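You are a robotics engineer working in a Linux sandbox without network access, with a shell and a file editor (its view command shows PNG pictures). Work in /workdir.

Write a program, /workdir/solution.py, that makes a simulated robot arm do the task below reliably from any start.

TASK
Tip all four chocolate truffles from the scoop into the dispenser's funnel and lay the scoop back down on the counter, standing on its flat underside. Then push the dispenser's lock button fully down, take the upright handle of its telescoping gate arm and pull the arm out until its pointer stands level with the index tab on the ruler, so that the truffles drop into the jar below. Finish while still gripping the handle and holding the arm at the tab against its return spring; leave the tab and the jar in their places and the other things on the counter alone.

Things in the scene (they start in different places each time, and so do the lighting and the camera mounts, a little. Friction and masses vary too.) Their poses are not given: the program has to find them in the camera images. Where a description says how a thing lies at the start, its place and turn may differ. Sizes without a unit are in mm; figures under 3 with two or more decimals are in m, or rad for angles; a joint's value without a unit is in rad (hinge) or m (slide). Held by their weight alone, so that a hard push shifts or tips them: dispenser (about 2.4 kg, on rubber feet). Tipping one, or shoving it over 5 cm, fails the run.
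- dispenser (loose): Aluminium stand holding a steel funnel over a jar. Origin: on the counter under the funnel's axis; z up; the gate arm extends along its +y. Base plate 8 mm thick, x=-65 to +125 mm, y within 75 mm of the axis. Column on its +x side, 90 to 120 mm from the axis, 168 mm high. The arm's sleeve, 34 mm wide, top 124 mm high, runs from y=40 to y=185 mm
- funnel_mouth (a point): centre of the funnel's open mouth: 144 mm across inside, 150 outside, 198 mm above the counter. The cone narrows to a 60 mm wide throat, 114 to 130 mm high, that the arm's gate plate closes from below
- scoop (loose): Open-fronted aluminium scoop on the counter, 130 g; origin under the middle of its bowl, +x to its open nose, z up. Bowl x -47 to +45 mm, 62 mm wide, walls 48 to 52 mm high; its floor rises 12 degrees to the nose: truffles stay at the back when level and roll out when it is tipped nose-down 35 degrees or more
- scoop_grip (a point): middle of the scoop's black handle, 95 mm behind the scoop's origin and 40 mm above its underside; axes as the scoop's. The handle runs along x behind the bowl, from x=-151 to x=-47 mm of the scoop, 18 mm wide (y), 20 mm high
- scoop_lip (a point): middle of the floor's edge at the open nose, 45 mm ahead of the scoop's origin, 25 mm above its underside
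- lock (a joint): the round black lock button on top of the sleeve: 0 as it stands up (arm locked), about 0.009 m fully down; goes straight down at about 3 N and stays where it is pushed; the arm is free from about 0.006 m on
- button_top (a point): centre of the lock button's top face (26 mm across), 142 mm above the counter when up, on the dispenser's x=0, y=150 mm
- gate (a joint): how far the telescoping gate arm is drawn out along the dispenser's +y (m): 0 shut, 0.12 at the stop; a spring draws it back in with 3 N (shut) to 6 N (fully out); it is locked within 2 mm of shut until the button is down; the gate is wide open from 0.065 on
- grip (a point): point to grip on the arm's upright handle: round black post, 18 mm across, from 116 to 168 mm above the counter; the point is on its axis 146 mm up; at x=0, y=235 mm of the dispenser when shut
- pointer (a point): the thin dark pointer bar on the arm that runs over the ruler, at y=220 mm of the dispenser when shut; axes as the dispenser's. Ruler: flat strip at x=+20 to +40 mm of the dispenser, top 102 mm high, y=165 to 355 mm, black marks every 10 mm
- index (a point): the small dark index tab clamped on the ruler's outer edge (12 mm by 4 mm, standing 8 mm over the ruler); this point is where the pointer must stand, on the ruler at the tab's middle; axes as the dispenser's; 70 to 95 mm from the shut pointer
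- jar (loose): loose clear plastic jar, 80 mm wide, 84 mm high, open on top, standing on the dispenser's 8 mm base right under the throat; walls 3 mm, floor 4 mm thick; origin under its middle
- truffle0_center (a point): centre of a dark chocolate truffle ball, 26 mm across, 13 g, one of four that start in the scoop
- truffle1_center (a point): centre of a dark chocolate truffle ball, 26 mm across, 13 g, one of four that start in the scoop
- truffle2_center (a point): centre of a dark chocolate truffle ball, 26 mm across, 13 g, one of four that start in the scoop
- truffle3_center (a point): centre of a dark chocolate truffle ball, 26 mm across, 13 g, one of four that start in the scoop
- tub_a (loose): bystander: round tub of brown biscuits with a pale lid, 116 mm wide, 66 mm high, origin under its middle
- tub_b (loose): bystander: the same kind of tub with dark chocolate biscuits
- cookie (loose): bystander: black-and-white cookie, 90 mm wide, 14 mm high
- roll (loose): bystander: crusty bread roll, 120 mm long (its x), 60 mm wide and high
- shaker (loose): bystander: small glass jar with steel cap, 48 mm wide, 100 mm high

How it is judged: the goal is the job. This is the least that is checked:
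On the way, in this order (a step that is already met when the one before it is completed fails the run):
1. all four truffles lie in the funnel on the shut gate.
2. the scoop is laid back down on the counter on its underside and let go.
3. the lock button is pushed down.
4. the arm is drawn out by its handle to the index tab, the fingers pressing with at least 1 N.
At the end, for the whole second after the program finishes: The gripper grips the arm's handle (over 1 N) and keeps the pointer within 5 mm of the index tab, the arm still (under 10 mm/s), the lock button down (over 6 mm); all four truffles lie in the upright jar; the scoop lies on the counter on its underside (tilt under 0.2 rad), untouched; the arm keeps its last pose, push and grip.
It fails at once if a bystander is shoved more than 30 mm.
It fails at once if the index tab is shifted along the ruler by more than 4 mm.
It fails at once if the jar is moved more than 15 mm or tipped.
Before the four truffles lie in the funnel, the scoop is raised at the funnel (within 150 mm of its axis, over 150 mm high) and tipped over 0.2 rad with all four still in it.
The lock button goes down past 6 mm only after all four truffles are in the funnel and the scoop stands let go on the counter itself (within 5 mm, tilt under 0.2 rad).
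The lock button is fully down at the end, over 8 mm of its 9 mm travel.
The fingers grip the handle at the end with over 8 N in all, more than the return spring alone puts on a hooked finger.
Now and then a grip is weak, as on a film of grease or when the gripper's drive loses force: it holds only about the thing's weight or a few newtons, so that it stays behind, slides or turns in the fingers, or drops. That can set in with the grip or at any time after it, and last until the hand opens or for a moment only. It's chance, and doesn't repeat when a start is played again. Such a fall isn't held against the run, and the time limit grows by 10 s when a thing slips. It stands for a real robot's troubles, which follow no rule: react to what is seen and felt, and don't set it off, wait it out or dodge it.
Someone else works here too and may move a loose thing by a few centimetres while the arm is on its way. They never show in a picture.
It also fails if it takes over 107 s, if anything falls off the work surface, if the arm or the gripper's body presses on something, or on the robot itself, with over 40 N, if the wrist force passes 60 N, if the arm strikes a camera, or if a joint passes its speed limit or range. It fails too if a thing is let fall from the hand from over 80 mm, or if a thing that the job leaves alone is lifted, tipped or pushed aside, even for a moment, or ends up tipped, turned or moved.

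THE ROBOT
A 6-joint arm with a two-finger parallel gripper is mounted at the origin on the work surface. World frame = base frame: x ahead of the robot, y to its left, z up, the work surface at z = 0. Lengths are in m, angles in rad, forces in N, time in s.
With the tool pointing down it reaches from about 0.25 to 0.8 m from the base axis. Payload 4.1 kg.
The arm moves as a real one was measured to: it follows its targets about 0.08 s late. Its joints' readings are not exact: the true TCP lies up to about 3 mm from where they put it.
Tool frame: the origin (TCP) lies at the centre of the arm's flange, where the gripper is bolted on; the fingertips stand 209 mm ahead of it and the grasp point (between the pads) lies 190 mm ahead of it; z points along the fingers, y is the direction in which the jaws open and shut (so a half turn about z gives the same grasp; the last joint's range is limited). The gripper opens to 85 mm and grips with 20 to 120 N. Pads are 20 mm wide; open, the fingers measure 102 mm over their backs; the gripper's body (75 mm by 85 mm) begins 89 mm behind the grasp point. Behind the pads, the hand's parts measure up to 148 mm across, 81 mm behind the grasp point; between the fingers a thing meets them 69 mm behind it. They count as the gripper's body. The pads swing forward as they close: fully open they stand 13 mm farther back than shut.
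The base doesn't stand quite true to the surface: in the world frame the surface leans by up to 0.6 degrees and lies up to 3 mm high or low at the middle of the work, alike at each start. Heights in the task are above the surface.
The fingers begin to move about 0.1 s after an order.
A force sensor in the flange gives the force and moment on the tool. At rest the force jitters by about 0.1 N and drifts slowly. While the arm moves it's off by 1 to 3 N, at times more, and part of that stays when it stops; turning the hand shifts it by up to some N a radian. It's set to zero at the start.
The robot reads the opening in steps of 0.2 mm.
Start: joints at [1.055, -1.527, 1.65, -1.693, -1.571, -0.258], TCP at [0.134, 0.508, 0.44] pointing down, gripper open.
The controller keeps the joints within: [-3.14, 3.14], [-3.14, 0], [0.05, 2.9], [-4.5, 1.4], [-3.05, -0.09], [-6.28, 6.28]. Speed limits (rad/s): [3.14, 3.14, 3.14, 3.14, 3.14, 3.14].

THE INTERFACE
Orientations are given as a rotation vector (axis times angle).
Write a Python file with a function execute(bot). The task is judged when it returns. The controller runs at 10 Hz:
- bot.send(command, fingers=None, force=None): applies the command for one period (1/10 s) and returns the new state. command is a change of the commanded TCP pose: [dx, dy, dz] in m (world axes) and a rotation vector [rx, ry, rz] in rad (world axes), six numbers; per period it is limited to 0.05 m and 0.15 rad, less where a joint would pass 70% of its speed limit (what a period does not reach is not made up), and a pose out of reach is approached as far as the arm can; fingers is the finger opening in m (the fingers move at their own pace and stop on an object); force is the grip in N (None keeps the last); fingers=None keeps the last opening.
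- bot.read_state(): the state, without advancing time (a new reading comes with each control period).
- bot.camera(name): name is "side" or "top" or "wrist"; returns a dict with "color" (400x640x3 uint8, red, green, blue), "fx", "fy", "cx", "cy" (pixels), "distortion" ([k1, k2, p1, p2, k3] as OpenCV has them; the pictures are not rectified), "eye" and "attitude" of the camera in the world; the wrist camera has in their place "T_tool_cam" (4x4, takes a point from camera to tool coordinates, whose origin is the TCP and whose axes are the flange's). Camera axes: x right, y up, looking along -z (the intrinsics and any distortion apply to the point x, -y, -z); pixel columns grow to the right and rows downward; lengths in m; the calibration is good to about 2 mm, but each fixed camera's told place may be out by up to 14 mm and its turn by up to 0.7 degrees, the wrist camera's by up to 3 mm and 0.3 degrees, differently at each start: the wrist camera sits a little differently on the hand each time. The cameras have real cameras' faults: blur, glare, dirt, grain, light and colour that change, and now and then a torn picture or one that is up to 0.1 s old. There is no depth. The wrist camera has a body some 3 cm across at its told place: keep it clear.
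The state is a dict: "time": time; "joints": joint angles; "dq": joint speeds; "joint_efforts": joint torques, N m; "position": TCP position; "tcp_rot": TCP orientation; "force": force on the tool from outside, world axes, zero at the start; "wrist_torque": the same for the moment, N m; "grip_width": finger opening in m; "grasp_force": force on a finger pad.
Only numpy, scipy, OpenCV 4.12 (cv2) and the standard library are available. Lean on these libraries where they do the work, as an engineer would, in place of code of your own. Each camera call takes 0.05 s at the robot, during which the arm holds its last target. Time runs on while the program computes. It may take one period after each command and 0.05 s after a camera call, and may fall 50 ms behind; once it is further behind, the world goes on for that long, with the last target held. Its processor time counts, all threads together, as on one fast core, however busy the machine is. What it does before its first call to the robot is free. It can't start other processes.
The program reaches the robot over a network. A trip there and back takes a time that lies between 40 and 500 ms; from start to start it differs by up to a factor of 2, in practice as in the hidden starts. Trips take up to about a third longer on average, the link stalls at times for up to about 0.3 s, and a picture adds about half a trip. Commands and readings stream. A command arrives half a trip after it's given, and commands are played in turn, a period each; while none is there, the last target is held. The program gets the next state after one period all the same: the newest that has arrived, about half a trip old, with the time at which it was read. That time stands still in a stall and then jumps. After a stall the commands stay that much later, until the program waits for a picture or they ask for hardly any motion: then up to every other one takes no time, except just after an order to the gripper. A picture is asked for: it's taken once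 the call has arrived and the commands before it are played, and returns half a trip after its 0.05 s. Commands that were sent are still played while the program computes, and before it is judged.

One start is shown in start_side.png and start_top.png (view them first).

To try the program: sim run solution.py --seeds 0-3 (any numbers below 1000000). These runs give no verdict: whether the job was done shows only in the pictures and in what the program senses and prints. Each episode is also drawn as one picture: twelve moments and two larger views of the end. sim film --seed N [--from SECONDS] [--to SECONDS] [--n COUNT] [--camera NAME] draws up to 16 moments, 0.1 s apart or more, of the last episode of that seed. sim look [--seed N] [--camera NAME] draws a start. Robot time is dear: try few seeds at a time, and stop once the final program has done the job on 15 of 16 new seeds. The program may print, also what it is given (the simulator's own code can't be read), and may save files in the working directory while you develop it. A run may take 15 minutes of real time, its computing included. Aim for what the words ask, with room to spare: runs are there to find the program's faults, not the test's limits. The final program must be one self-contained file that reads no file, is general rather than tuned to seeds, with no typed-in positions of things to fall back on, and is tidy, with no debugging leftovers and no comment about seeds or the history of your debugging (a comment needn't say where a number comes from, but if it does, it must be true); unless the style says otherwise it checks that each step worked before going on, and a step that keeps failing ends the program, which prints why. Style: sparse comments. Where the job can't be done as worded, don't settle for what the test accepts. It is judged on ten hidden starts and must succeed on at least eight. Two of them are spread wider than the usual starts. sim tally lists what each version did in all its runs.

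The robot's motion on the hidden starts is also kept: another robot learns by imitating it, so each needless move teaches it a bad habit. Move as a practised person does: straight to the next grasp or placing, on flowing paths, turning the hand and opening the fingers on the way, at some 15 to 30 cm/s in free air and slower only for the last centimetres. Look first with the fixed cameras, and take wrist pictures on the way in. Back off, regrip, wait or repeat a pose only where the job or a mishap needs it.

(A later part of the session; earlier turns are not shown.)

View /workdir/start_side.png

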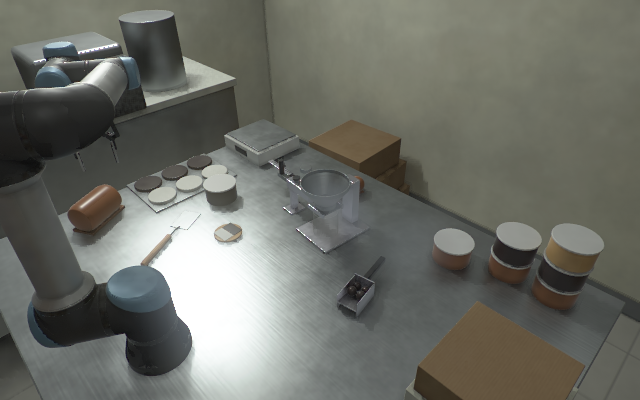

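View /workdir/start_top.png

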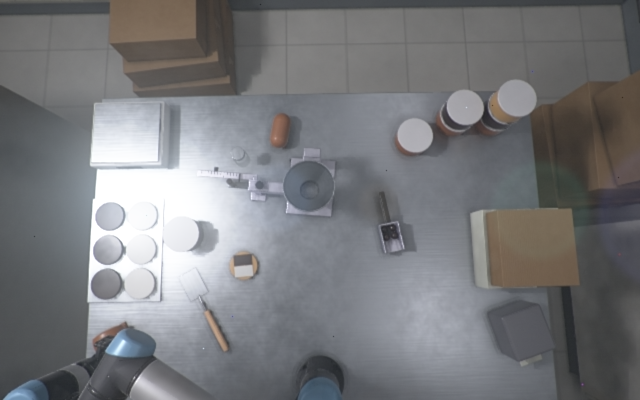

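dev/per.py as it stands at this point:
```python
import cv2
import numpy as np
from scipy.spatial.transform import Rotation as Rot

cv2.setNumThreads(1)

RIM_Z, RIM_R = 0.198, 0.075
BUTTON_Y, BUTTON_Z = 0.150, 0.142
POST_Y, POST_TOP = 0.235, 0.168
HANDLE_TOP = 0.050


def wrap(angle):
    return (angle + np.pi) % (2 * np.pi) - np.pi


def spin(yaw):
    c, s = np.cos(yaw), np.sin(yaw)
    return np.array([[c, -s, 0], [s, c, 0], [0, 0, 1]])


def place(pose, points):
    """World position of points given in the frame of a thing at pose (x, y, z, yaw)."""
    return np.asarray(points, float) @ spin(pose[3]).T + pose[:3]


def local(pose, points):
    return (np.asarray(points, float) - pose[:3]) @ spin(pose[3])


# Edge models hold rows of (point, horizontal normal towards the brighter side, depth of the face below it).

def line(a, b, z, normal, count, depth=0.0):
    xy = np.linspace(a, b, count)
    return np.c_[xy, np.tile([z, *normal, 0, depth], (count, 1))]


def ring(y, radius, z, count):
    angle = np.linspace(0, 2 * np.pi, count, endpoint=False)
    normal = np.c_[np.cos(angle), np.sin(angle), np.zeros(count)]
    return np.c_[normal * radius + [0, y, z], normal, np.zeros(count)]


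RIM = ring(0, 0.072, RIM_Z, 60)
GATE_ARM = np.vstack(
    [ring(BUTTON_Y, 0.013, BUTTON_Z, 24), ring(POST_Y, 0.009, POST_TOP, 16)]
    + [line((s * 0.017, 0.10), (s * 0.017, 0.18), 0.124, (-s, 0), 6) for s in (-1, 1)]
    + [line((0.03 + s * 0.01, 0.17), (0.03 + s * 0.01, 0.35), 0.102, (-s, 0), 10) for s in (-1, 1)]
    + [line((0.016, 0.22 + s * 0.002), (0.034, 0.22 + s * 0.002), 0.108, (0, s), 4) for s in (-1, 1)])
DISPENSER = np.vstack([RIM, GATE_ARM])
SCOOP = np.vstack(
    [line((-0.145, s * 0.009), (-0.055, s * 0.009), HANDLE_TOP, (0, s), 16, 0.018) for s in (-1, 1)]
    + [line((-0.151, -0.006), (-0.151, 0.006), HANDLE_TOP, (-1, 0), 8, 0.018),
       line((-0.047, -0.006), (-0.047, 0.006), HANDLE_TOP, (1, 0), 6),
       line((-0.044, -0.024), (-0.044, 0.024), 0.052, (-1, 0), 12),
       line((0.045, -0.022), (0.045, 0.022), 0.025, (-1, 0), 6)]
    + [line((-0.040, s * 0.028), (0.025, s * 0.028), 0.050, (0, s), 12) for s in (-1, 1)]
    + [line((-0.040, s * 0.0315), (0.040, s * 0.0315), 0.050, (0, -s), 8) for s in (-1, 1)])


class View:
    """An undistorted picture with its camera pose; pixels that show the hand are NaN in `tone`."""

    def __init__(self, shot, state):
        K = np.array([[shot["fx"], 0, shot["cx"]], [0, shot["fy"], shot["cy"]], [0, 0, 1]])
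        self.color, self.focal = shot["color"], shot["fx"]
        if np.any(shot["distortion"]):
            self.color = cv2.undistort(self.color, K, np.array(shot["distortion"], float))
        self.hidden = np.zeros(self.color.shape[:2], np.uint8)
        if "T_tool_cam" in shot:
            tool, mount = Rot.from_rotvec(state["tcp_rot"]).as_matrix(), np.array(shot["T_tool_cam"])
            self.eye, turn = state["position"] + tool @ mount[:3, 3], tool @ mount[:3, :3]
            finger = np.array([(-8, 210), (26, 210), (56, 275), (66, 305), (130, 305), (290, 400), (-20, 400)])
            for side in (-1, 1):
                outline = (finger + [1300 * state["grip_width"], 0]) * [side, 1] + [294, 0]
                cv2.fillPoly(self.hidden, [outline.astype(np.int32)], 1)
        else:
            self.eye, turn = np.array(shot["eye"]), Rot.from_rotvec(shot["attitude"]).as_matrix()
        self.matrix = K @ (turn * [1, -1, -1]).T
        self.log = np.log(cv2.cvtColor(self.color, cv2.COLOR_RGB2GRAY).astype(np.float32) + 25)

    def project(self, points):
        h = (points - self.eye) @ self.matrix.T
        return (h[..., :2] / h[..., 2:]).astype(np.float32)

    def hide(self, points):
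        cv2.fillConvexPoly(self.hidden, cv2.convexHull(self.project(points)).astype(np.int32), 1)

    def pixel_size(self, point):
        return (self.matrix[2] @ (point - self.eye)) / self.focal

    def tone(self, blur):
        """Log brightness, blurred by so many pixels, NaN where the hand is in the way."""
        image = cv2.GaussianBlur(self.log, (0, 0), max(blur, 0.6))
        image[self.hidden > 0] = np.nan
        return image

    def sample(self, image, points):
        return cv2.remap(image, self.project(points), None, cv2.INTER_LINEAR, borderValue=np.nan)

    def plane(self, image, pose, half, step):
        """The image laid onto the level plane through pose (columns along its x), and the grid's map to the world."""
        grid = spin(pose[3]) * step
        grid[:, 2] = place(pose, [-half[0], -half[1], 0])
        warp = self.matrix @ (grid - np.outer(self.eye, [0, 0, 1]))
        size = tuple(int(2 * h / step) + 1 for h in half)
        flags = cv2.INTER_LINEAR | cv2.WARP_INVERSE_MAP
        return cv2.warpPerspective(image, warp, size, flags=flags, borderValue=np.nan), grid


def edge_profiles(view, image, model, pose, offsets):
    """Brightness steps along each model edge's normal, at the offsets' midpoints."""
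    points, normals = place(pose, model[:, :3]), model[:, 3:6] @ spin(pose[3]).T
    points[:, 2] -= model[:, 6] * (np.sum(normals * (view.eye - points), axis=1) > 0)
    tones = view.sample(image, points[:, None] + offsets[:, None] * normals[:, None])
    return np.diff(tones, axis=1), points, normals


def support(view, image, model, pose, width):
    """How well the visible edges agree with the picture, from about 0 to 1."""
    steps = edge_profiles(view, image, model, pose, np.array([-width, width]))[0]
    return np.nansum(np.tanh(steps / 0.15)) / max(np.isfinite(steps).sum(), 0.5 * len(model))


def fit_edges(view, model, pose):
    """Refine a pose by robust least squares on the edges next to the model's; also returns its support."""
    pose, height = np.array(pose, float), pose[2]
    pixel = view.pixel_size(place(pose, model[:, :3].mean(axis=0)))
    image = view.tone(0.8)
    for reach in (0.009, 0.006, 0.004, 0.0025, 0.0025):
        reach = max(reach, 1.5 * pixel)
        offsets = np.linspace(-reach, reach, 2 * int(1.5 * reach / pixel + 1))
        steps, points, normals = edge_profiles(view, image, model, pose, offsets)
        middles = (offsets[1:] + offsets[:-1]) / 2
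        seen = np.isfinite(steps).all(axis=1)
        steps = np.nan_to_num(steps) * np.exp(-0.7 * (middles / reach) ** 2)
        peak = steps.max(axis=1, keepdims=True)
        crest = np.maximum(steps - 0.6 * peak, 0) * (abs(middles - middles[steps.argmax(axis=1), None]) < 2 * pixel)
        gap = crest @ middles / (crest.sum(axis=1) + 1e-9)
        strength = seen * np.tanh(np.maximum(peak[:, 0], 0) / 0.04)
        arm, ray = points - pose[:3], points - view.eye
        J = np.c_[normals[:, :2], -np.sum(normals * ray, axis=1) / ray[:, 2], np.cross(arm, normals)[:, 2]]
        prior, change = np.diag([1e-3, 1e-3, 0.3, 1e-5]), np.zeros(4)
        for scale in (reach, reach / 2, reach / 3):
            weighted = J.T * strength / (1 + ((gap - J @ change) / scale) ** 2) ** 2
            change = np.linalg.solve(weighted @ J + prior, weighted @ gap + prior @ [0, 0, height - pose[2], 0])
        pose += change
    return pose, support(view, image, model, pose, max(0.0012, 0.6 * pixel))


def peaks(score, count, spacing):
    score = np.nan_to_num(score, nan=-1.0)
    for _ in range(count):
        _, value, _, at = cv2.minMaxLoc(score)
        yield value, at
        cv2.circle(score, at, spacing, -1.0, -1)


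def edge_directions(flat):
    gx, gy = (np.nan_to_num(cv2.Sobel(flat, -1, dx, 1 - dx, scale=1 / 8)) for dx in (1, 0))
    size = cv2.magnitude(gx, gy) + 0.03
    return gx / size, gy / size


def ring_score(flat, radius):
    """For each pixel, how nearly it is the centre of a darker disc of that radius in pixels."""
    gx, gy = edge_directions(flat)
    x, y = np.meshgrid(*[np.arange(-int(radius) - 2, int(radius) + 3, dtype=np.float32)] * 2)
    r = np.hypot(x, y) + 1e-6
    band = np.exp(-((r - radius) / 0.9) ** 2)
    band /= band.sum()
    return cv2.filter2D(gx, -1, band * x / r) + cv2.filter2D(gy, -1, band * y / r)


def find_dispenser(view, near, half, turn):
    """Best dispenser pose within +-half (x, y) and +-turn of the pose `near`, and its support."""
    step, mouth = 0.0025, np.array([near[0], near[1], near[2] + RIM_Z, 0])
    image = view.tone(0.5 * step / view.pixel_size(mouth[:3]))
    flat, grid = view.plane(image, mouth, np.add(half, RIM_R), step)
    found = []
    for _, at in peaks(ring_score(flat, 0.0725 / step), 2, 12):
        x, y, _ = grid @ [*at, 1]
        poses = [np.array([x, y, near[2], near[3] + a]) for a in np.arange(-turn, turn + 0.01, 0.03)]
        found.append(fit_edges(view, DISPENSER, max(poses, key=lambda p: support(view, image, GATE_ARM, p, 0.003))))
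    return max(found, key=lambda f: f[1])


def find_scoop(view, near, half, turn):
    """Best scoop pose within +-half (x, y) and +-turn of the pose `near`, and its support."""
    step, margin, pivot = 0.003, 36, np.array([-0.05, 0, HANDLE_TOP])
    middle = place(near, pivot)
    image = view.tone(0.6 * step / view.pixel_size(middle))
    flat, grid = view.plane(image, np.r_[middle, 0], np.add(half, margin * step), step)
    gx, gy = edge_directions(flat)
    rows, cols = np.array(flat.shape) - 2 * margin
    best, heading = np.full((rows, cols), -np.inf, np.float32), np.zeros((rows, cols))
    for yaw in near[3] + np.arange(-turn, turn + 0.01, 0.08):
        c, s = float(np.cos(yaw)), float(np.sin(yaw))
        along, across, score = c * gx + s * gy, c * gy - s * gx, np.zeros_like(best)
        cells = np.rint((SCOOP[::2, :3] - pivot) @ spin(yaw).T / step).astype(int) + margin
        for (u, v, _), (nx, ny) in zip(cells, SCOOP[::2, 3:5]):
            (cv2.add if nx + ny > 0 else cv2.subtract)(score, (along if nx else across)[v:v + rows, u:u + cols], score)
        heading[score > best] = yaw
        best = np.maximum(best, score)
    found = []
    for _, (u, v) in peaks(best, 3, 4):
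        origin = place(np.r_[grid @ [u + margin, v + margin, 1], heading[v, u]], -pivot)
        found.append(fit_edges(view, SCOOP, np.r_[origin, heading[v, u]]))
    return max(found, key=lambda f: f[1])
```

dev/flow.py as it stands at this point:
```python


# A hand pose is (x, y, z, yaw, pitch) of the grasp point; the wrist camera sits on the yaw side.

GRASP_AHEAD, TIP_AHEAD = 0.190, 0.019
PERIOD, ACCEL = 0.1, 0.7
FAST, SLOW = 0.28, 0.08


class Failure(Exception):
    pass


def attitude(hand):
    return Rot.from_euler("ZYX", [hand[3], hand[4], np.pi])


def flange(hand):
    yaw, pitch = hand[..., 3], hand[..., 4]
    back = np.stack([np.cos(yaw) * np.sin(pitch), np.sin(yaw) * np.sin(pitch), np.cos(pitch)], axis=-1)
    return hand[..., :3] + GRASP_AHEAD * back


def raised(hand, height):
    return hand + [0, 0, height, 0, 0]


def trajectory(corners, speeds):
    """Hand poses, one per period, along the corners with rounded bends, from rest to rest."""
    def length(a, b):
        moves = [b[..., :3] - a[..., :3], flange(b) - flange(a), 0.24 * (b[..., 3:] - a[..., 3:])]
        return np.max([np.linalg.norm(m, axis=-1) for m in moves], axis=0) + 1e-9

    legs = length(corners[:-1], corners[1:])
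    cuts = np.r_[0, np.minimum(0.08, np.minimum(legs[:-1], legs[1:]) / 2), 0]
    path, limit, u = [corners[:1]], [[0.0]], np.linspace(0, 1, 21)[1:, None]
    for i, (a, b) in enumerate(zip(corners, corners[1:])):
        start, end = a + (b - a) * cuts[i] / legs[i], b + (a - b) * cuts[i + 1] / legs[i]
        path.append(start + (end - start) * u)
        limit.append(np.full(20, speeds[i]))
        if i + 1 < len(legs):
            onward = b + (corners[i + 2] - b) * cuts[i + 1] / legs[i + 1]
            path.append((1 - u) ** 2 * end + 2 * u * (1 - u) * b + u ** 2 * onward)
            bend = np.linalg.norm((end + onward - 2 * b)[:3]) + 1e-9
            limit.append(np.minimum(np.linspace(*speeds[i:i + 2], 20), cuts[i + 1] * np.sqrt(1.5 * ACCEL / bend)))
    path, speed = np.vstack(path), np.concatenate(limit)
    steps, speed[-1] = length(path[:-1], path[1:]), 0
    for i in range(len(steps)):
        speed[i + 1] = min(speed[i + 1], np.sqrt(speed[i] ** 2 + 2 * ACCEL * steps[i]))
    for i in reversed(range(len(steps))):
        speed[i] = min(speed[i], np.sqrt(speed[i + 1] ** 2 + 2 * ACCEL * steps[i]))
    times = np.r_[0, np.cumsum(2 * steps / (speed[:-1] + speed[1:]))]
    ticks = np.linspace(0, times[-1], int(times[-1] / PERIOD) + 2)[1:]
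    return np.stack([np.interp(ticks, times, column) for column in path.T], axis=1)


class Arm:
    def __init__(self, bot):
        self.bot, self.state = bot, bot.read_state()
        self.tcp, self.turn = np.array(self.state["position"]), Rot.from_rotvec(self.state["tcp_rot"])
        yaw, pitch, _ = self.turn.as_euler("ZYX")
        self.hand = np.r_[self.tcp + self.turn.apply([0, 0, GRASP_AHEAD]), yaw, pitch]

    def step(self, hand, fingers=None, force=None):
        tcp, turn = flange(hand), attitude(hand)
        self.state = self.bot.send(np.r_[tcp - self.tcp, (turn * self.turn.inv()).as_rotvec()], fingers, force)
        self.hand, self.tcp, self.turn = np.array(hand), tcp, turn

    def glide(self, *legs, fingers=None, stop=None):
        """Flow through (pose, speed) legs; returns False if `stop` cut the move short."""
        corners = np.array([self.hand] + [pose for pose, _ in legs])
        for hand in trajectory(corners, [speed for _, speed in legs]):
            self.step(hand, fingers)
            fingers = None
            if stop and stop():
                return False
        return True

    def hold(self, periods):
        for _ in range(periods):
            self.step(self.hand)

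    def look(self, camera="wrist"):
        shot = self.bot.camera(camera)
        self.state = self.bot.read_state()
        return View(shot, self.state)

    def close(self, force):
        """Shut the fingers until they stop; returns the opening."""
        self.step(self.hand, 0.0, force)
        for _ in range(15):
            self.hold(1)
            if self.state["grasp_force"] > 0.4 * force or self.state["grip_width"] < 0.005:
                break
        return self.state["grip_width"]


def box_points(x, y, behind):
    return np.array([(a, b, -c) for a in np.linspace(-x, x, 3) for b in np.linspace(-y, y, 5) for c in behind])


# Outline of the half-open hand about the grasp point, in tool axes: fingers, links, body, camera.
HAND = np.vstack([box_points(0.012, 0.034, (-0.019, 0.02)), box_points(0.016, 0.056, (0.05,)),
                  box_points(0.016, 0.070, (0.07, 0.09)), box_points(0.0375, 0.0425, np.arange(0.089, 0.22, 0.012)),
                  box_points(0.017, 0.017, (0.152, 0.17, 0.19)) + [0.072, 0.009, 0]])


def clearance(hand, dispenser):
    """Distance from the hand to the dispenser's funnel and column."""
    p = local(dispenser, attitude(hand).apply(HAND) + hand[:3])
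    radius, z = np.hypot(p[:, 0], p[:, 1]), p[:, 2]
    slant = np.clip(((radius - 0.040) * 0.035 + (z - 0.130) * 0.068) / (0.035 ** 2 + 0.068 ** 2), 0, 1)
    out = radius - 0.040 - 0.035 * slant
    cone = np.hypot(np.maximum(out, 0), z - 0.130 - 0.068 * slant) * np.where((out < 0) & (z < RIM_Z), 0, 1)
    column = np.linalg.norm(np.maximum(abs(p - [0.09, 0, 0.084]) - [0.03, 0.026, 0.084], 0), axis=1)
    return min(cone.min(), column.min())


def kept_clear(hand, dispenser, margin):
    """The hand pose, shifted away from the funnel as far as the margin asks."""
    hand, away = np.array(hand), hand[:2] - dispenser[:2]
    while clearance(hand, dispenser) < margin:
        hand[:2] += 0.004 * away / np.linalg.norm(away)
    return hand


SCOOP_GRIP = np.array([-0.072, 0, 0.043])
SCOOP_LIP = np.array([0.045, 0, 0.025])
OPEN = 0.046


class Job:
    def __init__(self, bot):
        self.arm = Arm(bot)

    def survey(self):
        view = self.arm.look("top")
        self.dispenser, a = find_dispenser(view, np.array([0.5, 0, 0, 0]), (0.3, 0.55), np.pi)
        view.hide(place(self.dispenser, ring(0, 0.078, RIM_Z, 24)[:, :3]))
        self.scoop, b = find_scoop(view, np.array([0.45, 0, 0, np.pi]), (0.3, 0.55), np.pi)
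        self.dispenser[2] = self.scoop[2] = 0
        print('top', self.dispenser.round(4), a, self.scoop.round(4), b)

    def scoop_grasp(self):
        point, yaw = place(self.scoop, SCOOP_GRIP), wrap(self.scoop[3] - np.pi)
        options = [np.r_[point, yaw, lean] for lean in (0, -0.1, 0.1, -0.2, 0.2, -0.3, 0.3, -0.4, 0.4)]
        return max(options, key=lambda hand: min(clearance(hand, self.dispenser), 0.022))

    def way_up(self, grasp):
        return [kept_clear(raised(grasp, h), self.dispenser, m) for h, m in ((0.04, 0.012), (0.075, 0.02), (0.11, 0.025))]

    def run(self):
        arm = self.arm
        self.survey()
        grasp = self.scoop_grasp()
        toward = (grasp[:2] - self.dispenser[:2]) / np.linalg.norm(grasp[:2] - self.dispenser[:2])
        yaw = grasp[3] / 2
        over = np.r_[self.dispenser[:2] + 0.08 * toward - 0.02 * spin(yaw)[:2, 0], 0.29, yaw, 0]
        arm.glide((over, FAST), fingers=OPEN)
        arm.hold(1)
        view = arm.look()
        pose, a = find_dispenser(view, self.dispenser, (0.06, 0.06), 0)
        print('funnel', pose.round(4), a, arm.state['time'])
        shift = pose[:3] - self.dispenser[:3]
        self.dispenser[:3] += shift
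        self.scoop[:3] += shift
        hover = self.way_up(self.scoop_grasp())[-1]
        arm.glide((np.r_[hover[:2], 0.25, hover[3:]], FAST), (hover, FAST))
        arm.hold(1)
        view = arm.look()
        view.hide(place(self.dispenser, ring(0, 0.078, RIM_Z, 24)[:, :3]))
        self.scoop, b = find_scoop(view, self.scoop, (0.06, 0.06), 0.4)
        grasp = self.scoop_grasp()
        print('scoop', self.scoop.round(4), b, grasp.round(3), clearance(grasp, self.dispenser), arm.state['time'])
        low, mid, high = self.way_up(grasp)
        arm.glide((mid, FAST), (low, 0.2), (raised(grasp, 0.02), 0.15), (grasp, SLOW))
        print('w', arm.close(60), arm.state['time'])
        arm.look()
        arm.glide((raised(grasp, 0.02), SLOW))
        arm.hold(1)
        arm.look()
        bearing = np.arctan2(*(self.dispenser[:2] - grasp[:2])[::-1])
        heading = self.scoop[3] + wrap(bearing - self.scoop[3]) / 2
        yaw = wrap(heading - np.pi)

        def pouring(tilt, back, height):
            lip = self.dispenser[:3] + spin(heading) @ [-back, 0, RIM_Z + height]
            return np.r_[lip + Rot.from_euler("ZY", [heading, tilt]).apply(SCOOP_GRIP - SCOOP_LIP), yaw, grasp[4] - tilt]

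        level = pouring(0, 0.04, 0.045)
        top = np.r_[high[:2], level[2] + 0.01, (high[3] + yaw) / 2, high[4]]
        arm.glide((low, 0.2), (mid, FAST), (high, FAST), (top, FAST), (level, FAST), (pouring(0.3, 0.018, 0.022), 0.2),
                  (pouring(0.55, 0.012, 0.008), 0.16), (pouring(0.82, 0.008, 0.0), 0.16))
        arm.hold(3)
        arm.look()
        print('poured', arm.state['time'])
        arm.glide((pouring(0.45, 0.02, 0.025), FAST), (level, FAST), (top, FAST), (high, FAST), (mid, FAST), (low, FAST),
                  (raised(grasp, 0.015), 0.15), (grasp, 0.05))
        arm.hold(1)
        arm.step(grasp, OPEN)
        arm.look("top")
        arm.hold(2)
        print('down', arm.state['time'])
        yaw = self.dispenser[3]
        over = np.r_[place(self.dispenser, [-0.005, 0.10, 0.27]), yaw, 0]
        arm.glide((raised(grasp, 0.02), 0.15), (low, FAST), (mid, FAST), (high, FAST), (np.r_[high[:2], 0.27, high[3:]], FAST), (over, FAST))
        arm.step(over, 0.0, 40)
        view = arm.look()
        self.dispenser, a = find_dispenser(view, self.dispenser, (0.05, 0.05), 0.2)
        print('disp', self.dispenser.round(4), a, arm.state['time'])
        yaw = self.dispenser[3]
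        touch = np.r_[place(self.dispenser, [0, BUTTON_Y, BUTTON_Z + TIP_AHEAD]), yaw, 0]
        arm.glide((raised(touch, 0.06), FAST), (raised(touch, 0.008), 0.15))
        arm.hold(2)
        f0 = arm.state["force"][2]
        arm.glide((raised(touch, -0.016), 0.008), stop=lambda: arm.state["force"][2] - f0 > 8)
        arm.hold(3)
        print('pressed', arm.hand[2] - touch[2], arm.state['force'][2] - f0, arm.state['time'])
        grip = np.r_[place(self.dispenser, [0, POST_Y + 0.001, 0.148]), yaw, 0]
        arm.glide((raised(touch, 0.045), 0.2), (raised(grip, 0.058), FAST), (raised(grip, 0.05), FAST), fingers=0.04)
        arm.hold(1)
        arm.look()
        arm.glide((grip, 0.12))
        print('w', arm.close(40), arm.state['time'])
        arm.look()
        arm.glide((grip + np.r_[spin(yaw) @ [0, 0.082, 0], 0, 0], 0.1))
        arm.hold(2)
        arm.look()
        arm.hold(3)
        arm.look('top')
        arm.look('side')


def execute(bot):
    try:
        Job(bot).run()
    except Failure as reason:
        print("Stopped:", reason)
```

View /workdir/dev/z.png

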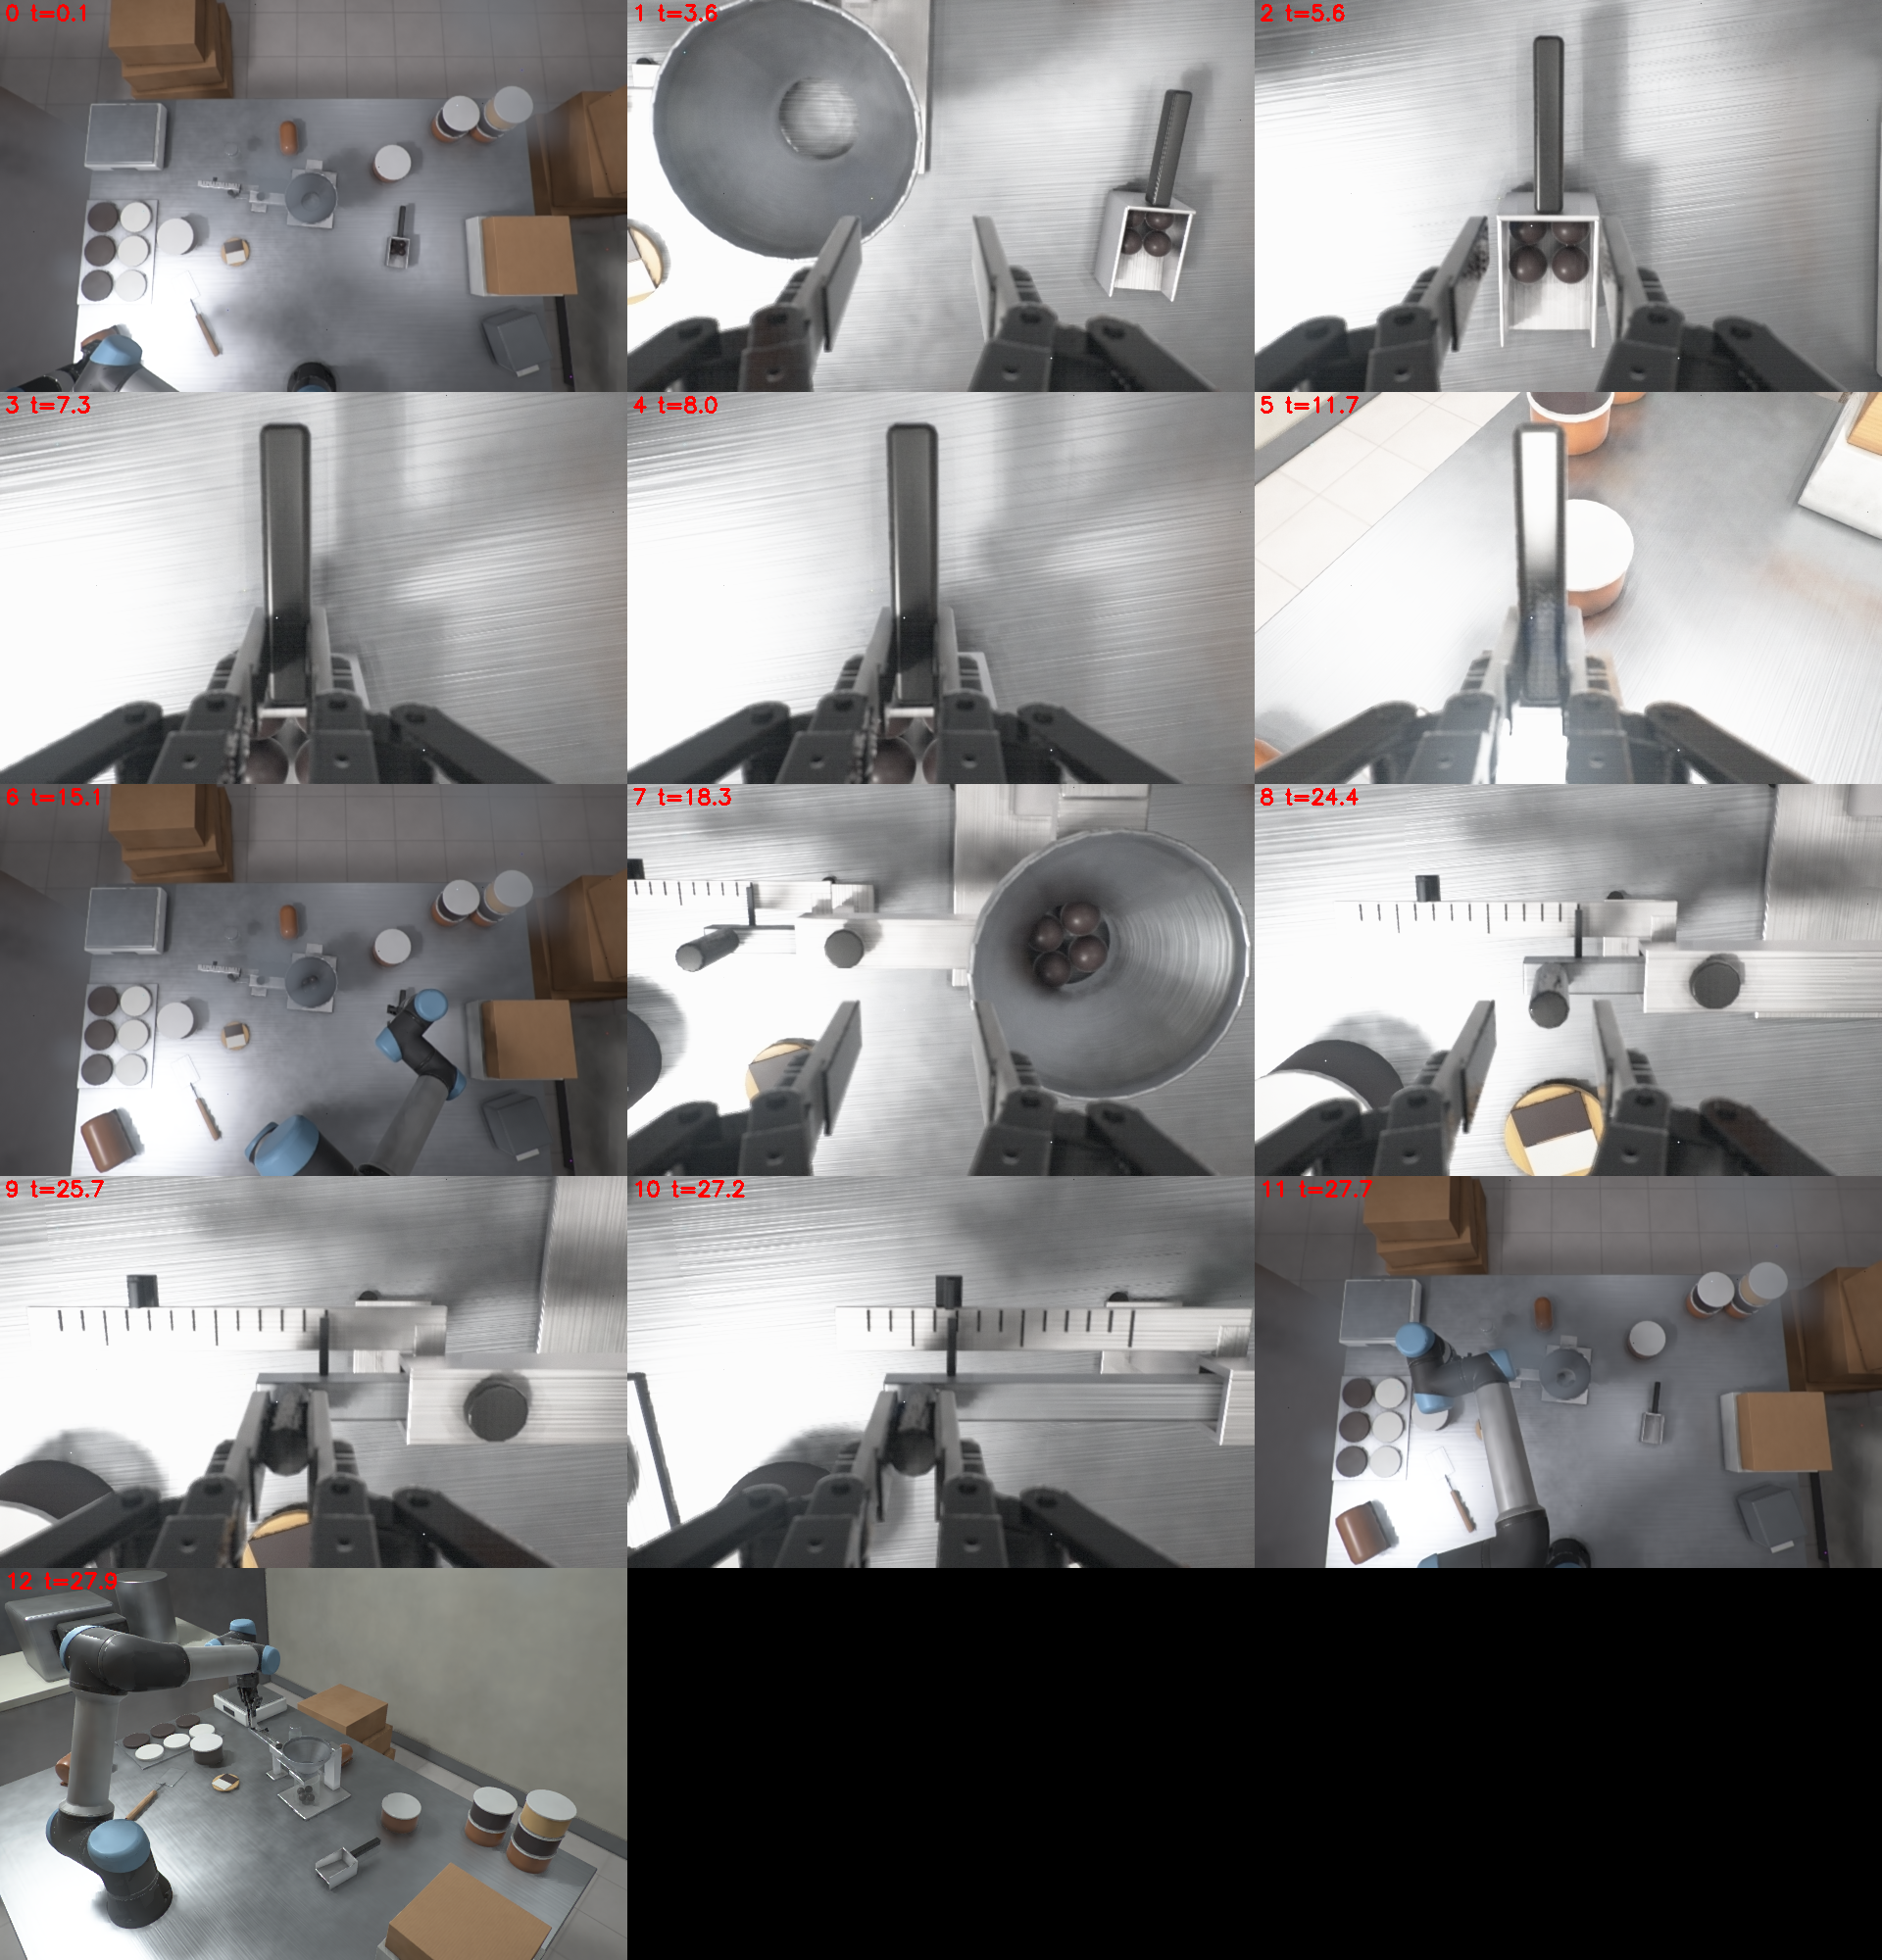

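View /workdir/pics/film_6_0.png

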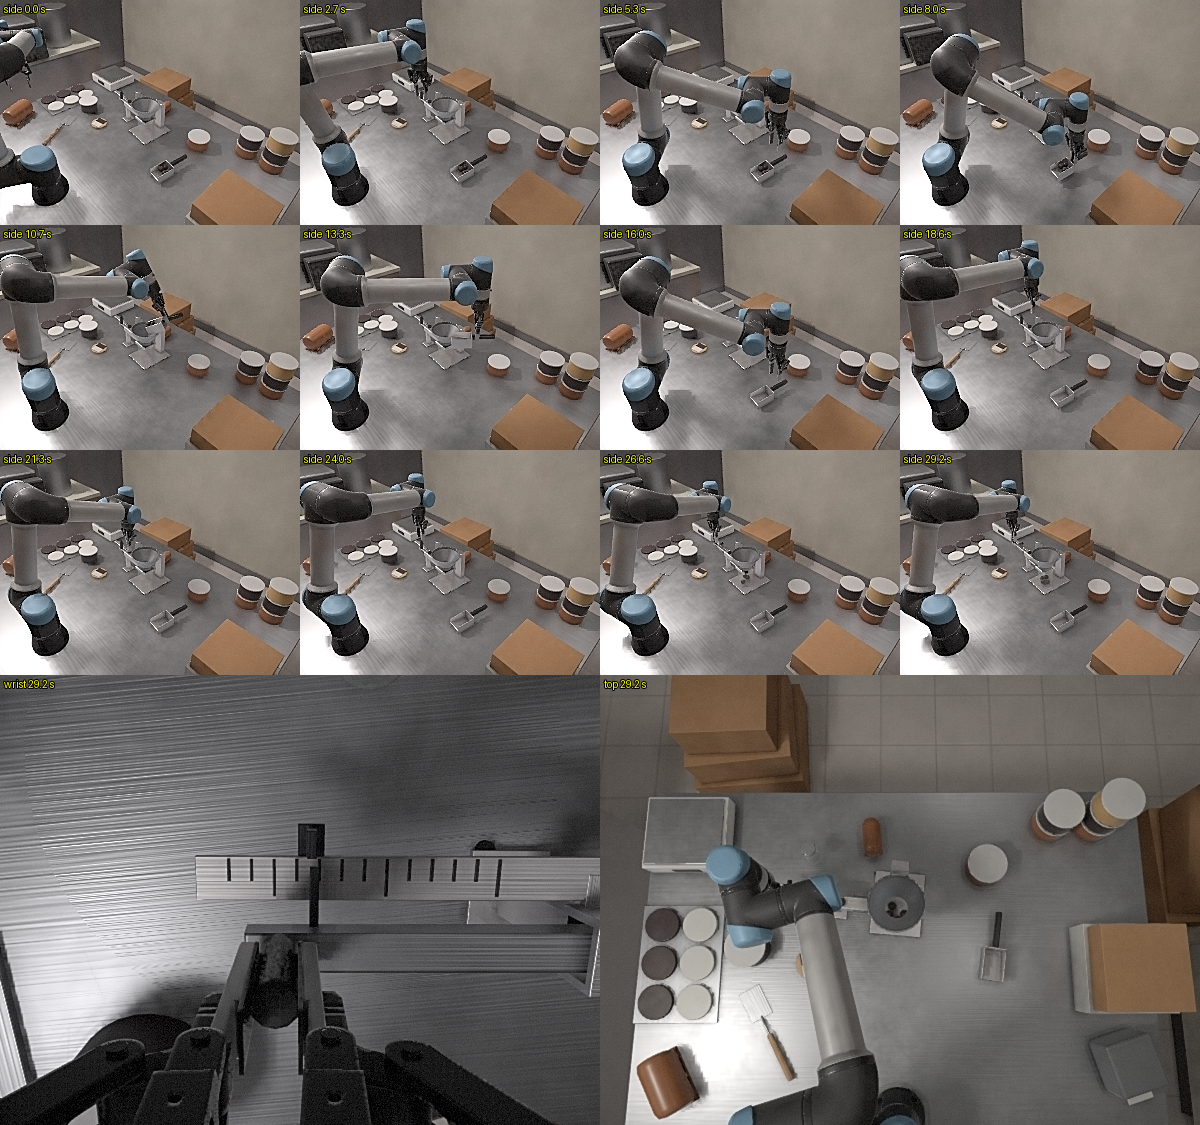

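```bash
cd /workdir; sim film --seed 0 --from 10.3 --to 11.4 --n 12 --camera side;  sim film --seed 0 --from 10.3 --to 11.4 --n 12 --camera wrist
```

```text
picture: /workdir/pics/part_0_0.png
picture: /workdir/pics/part_1_0.png
```

View /workdir/pics/part_0_0.png

View /workdir/pics/part_1_0.png

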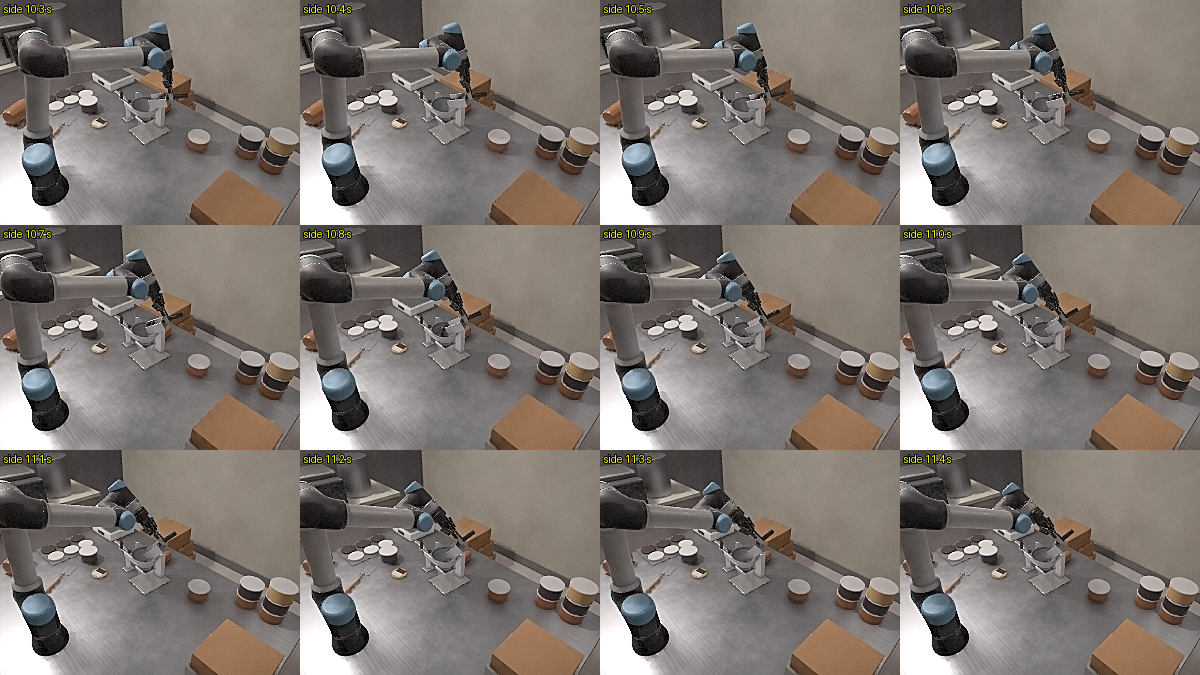

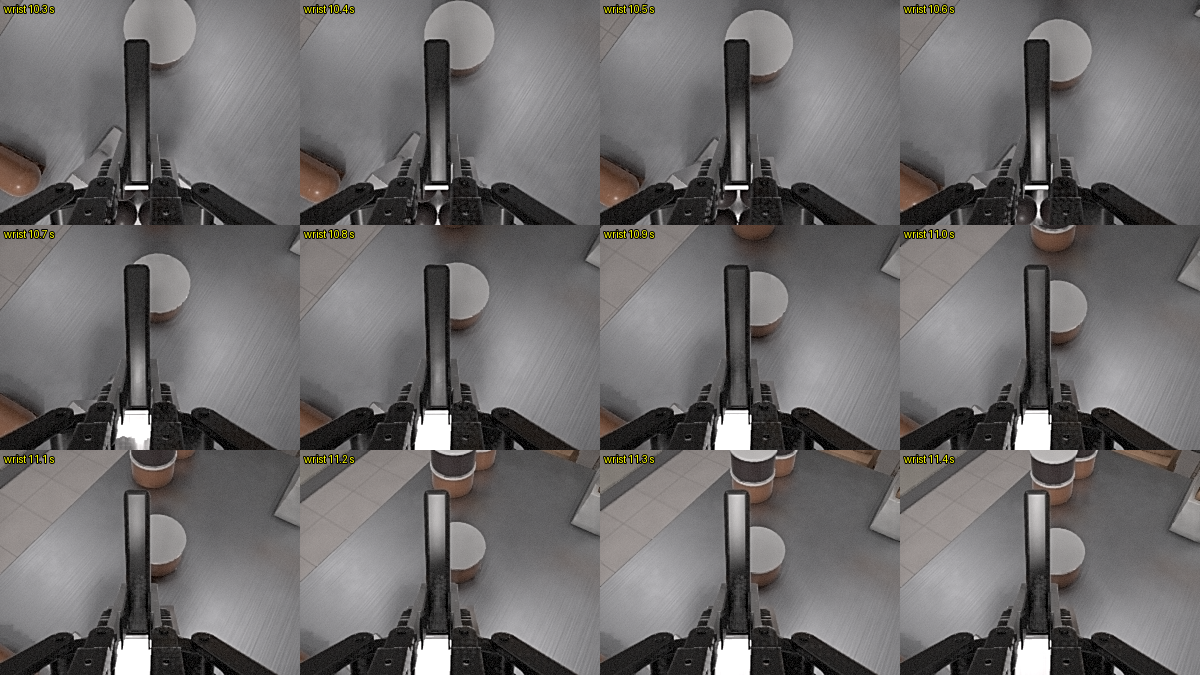

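```bash
cd /workdir; cat >> dev/per.py <<'E'


def dark_bar(view, dispenser, across, height, width, span):
    """Dispenser y of the middle of a dark bar that lies across the ruler, and its contrast."""
    step = 0.0002
    ys = np.arange(span[0] - width, span[1] + width, step)
    x, y = np.meshgrid(np.linspace(*across, 8), ys)
    tones = view.sample(view.tone(0.6), place(dispenser, np.dstack([x, y, np.full_like(x, height)]))).mean(axis=1)
    n, flank = int(width / step) // 2, int(0.003 / step)
    means = [np.convolve(tones, np.ones(k) / k, "same") for k in (2 * n + 1, flank)]
    left, right = (np.roll(means[1], s * (n + flank // 2 + 1)) - means[0] for s in (1, -1))
    score = np.where((ys >= span[0]) & (ys <= span[1]), np.nan_to_num(np.minimum(left, right) + (left + right) / 2), 0)
    return ys[score.argmax()], score.max() / 2


def read_ruler(view, dispenser, pulled):
    """Dispenser y of the pointer, expected at `pulled` from shut, and of the index tab; None where unseen."""
    pointer = dark_bar(view, dispenser, (0.021, 0.033), 0.108, 0.004, POINTER_Y + pulled + np.array([-0.015, 0.015]))
    tab = dark_bar(view, dispenser, (0.044, 0.050), 0.110, 0.012, POINTER_Y + np.array([0.058, 0.107]))
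    print(pointer,tab)
    return [y if contrast > 0.15 else None for y, contrast in (pointer, tab)]
E
python3 - <<'E'
s=open('dev/per.py').read().replace("HANDLE_TOP = 0.050","POINTER_Y = 0.220\nHANDLE_TOP = 0.050");open('dev/per.py','w').write(s)
s=open('dev/flow.py').read()
s=s.replace("level = pouring(0, 0.04, 0.045)","level = pouring(0, 0.04, 0.042)")
s=s.replace('''(pouring(0.3, 0.018, 0.022), 0.2),
                  (pouring(0.55, 0.012, 0.008), 0.16), (pouring(0.82, 0.008, 0.0), 0.16))''','''(pouring(0.25, 0, 0.022), 0.22),
                  (pouring(0.42, -0.01, 0.006), 0.16), (pouring(0.6, -0.012, -0.007), 0.14), (pouring(0.73, -0.012, -0.012), 0.14))''')
s=s.replace('''        arm.look()
        arm.glide((raised(grasp, 0.02), SLOW))
        arm.hold(1)
        arm.look()
''','''        arm.look()
''').replace("arm.glide((low, 0.2), (mid, FAST), (high","arm.glide((raised(grasp, 0.02), SLOW), (low, 0.2), (mid, FAST), (high")
s=s.replace("(pouring(0.45, 0.02, 0.025), FAST)","(pouring(0.4, 0, 0.025), FAST)").replace("(raised(grasp, 0.015), 0.15), (grasp, 0.05))","(raised(grasp, 0.015), 0.15), (raised(grasp, 0.002), 0.05))").replace("arm.step(grasp, OPEN)","arm.step(arm.hand, OPEN)")
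s=s.replace('''        arm.glide((raised(touch, 0.06), FAST), (raised(touch, 0.008), 0.15))
        arm.hold(2)
        f0 = arm.state["force"][2]
        arm.glide((raised(touch, -0.016), 0.008), stop=lambda: arm.state["force"][2] - f0 > 8)
        arm.hold(3)
''','''        f0 = arm.state["force"][2]
        arm.glide((raised(touch, 0.06), FAST), (raised(touch, 0.012), 0.18), (raised(touch, -0.006), 0.04), (raised(touch, -0.018), 0.01), stop=lambda: arm.state["force"][2] - f0 > 7)
        arm.hold(2)
''')
s=s.replace('''        arm.hold(1)
        arm.look()
        arm.glide((grip, 0.12))''','''        arm.glide((grip, 0.12))''').replace("(raised(grip, 0.05), FAST), fingers=0.04)\n        arm.glide((grip, 0.12))","(grip, 0.15), fingers=0.044)")
s=s.replace('''        arm.look()
        arm.glide((grip + np.r_[spin(yaw) @ [0, 0.082, 0], 0, 0], 0.1))
        arm.hold(2)
        arm.look()
''','''        pointer, tab = read_ruler(arm.look(), self.dispenser, 0)
        arm.glide((grip + np.r_[spin(yaw) @ [0, tab - pointer + 0.001, 0], 0, 0], 0.12))
        arm.hold(2)
        read_ruler(arm.look(), self.dispenser, tab - pointer)
''')
open('dev/flow.py','w').write("np.set_printoptions(suppress=True)\n"+s)
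E
cat dev/per.py dev/flow.py dev/wrap.py > dev/try.py; sim run dev/try.py --seeds 1,2,3,29 || sim run dev/try.py --seeds 1-4; sim tally | tail -3
```

```text
seed 1: ran (25.74 s, 0.12 s of it while the program computed)
  peaks (forces smoothed over 0.04 s; joint_speed as a share of its limit): {'wrist_N': 23.47, 'joint_speed': 0.39}
  printed:
    top [0.4382 0.0283 0.     0.2776] 0.5318696703229632 [ 0.5184 -0.2352  0.      2.9556] 0.5449675046480619
    funnel [0.4474 0.0122 0.0017 0.265 ] 0.8244224636034033 3.425
    scoop [ 0.5308 -0.2542  0.0008  2.9343] 0.8167631567978277 [ 0.601 -0.269  0.044 -0.207  0.   ] 0.18898364305399296 5.6167
    w 0.014272 7.1083
    poured 11.2
    down 14.8083
    disp [0.4439 0.0115 0.0011 0.266 ] 0.7392413751865791 18.0083
    pressed -0.013411158627881198 20.595756587321464 19.9083
    w 0.015833 21.8083
    (np.float64(0.2216000000000006), np.float64(0.19992497080848315)) (np.float64(0.29999999999999627), np.float64(0.3987693940355479))
    (np.float64(0.30199999999999316), np.float64(0.19616677306947228)) (np.float64(0.3035999999999959), np.float64(0.6914760482767242))
    LOG /workdir/data/run_144288_411.pkl
seed 2: ran (23.91 s, 0.12 s of it while the program computed)
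  peaks (forces smoothed over 0.04 s; joint_speed as a share of its limit): {'wrist_N': 22.83, 'joint_speed': 0.43}
  printed:
    top [ 0.5594 -0.0386  0.     -0.0614] 0.6306706564767021 [ 0.5258 -0.2001  0.      3.1329] 0.550806632408729
    funnel [ 0.5457 -0.0427  0.0006 -0.0789] 0.6836287 3.7917
    scoop [ 0.5115 -0.2068 -0.0001  3.1459] 0.7704563140869141 [ 0.583 -0.207  0.043  0.004  0.   ] 0.04675433620587085 5.3167
    w 0.014495 6.8167
    poured 10.5583
    down 13.7833
    disp [ 0.5413 -0.0426 -0.0001 -0.0836] 0.7593751387162642 16.4083
    pressed -0.01341464859003183 21.23329351309309 18.3167
    w 0.015833 20.2167
    (np.float64(0.21900000000000053), np.float64(0.2420257091522211)) (np.float64(0.29379999999999695), np.float64(0.7773905864830213))
    (np.float64(0.29419999999999435), np.float64(0.2280727704366048)) (np.float64(0.29759999999999653), np.float64(0.4600747365117699))
    LOG /workdir/data/run_144260_945.pkl
seed 3: ran (24.66 s, 0.11 s of it while the program computed)
  peaks (forces smoothed over 0.04 s; joint_speed as a share of its limit): {'wrist_N': 24.05, 'joint_speed': 0.43}
  printed:
    top [ 0.4669 -0.16    0.      0.1382] 0.6667918613978795 [ 0.4639 -0.3135  0.      3.1392] 0.5882293627812312
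    funnel [ 0.4649 -0.1513  0.0021  0.1146] 0.6753888 4.075
    scoop [ 0.4625 -0.3017  0.0014  3.1188] 0.9871271697568221 [ 0.535 -0.303  0.044 -0.023  0.   ] 0.03894110996847048 5.65
    w 0.014272 7.1583
    poured 10.95
    down 14.2417
    disp [ 0.4614 -0.1512  0.0009  0.1181] 0.8673906562742123 16.9083
    pressed -0.014383824549771024 22.346958028879936 18.9167
    w 0.01561 20.8083
    (np.float64(0.21980000000000055), np.float64(0.339330808321636)) (np.float64(0.30459999999999576), np.float64(0.6270168402155893))
    (np.float64(0.30599999999999294), np.float64(0.2287869521549768)) (np.float64(0.30819999999999537), np.float64(0.6580722176963514))
    LOG /workdir/data/run_144275_39.pkl
seed 29: ran (25.78 s, 0.12 s of it while the program computed)
  peaks (forces smoothed over 0.04 s; joint_speed as a share of its limit): {'wrist_N': 18.31, 'joint_speed': 0.56}
  printed:
    top [0.615  0.0024 0.     0.0201] 0.5871743338448661 [ 0.56   -0.1628  0.      3.9474] 0.5185253648872835
    funnel [ 0.6146  0.0003  0.0023 -0.0064] 0.5686083 3.9
    scoop [ 0.5613 -0.1676 -0.0001  3.9446] 0.936568885013975 [ 0.611 -0.116  0.043  0.803 -0.4  ] 0.02597288887341182 5.6083
    w 0.014495 7.2167
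    poured 11.4167
    down 15.0417
    disp [ 0.6113  0.0014  0.0018 -0.008 ] 0.8393318301341572 17.7917
    pressed -0.01438035458521486 15.594669140369241 19.7833
    w 0.01561 21.7833
    (np.float64(0.21960000000000054), np.float64(0.32330308982304135)) (np.float64(0.2877999999999976), np.float64(0.8283796873249007))
    (np.float64(0.2885999999999949), np.float64(0.33404952457973014)) (np.float64(0.29119999999999724), np.float64(0.6217101558310083))
    LOG /workdir/data/run_144292_22.pkl
seed 1 drawn, picture: /workdir/pics/film_10_1.png
seed 2 drawn, picture: /workdir/pics/film_10_2.png
seed 3 drawn, picture: /workdir/pics/film_10_3.png
seed 29 drawn, picture: /workdir/pics/film_10_29.png
4 run
version 3, dev/try.py: 1 runs, on seeds 0; peak wrist force 17 N, highest fall 73 mm, largest shift of a thing to be left alone 1 mm
version 4, dev/try.py: 4 runs, on seeds 1-3,29; peak wrist force 24 N, highest fall 93 mm, largest shift of a thing to be left alone 2 mm
The program as it stands hasn't run.
```

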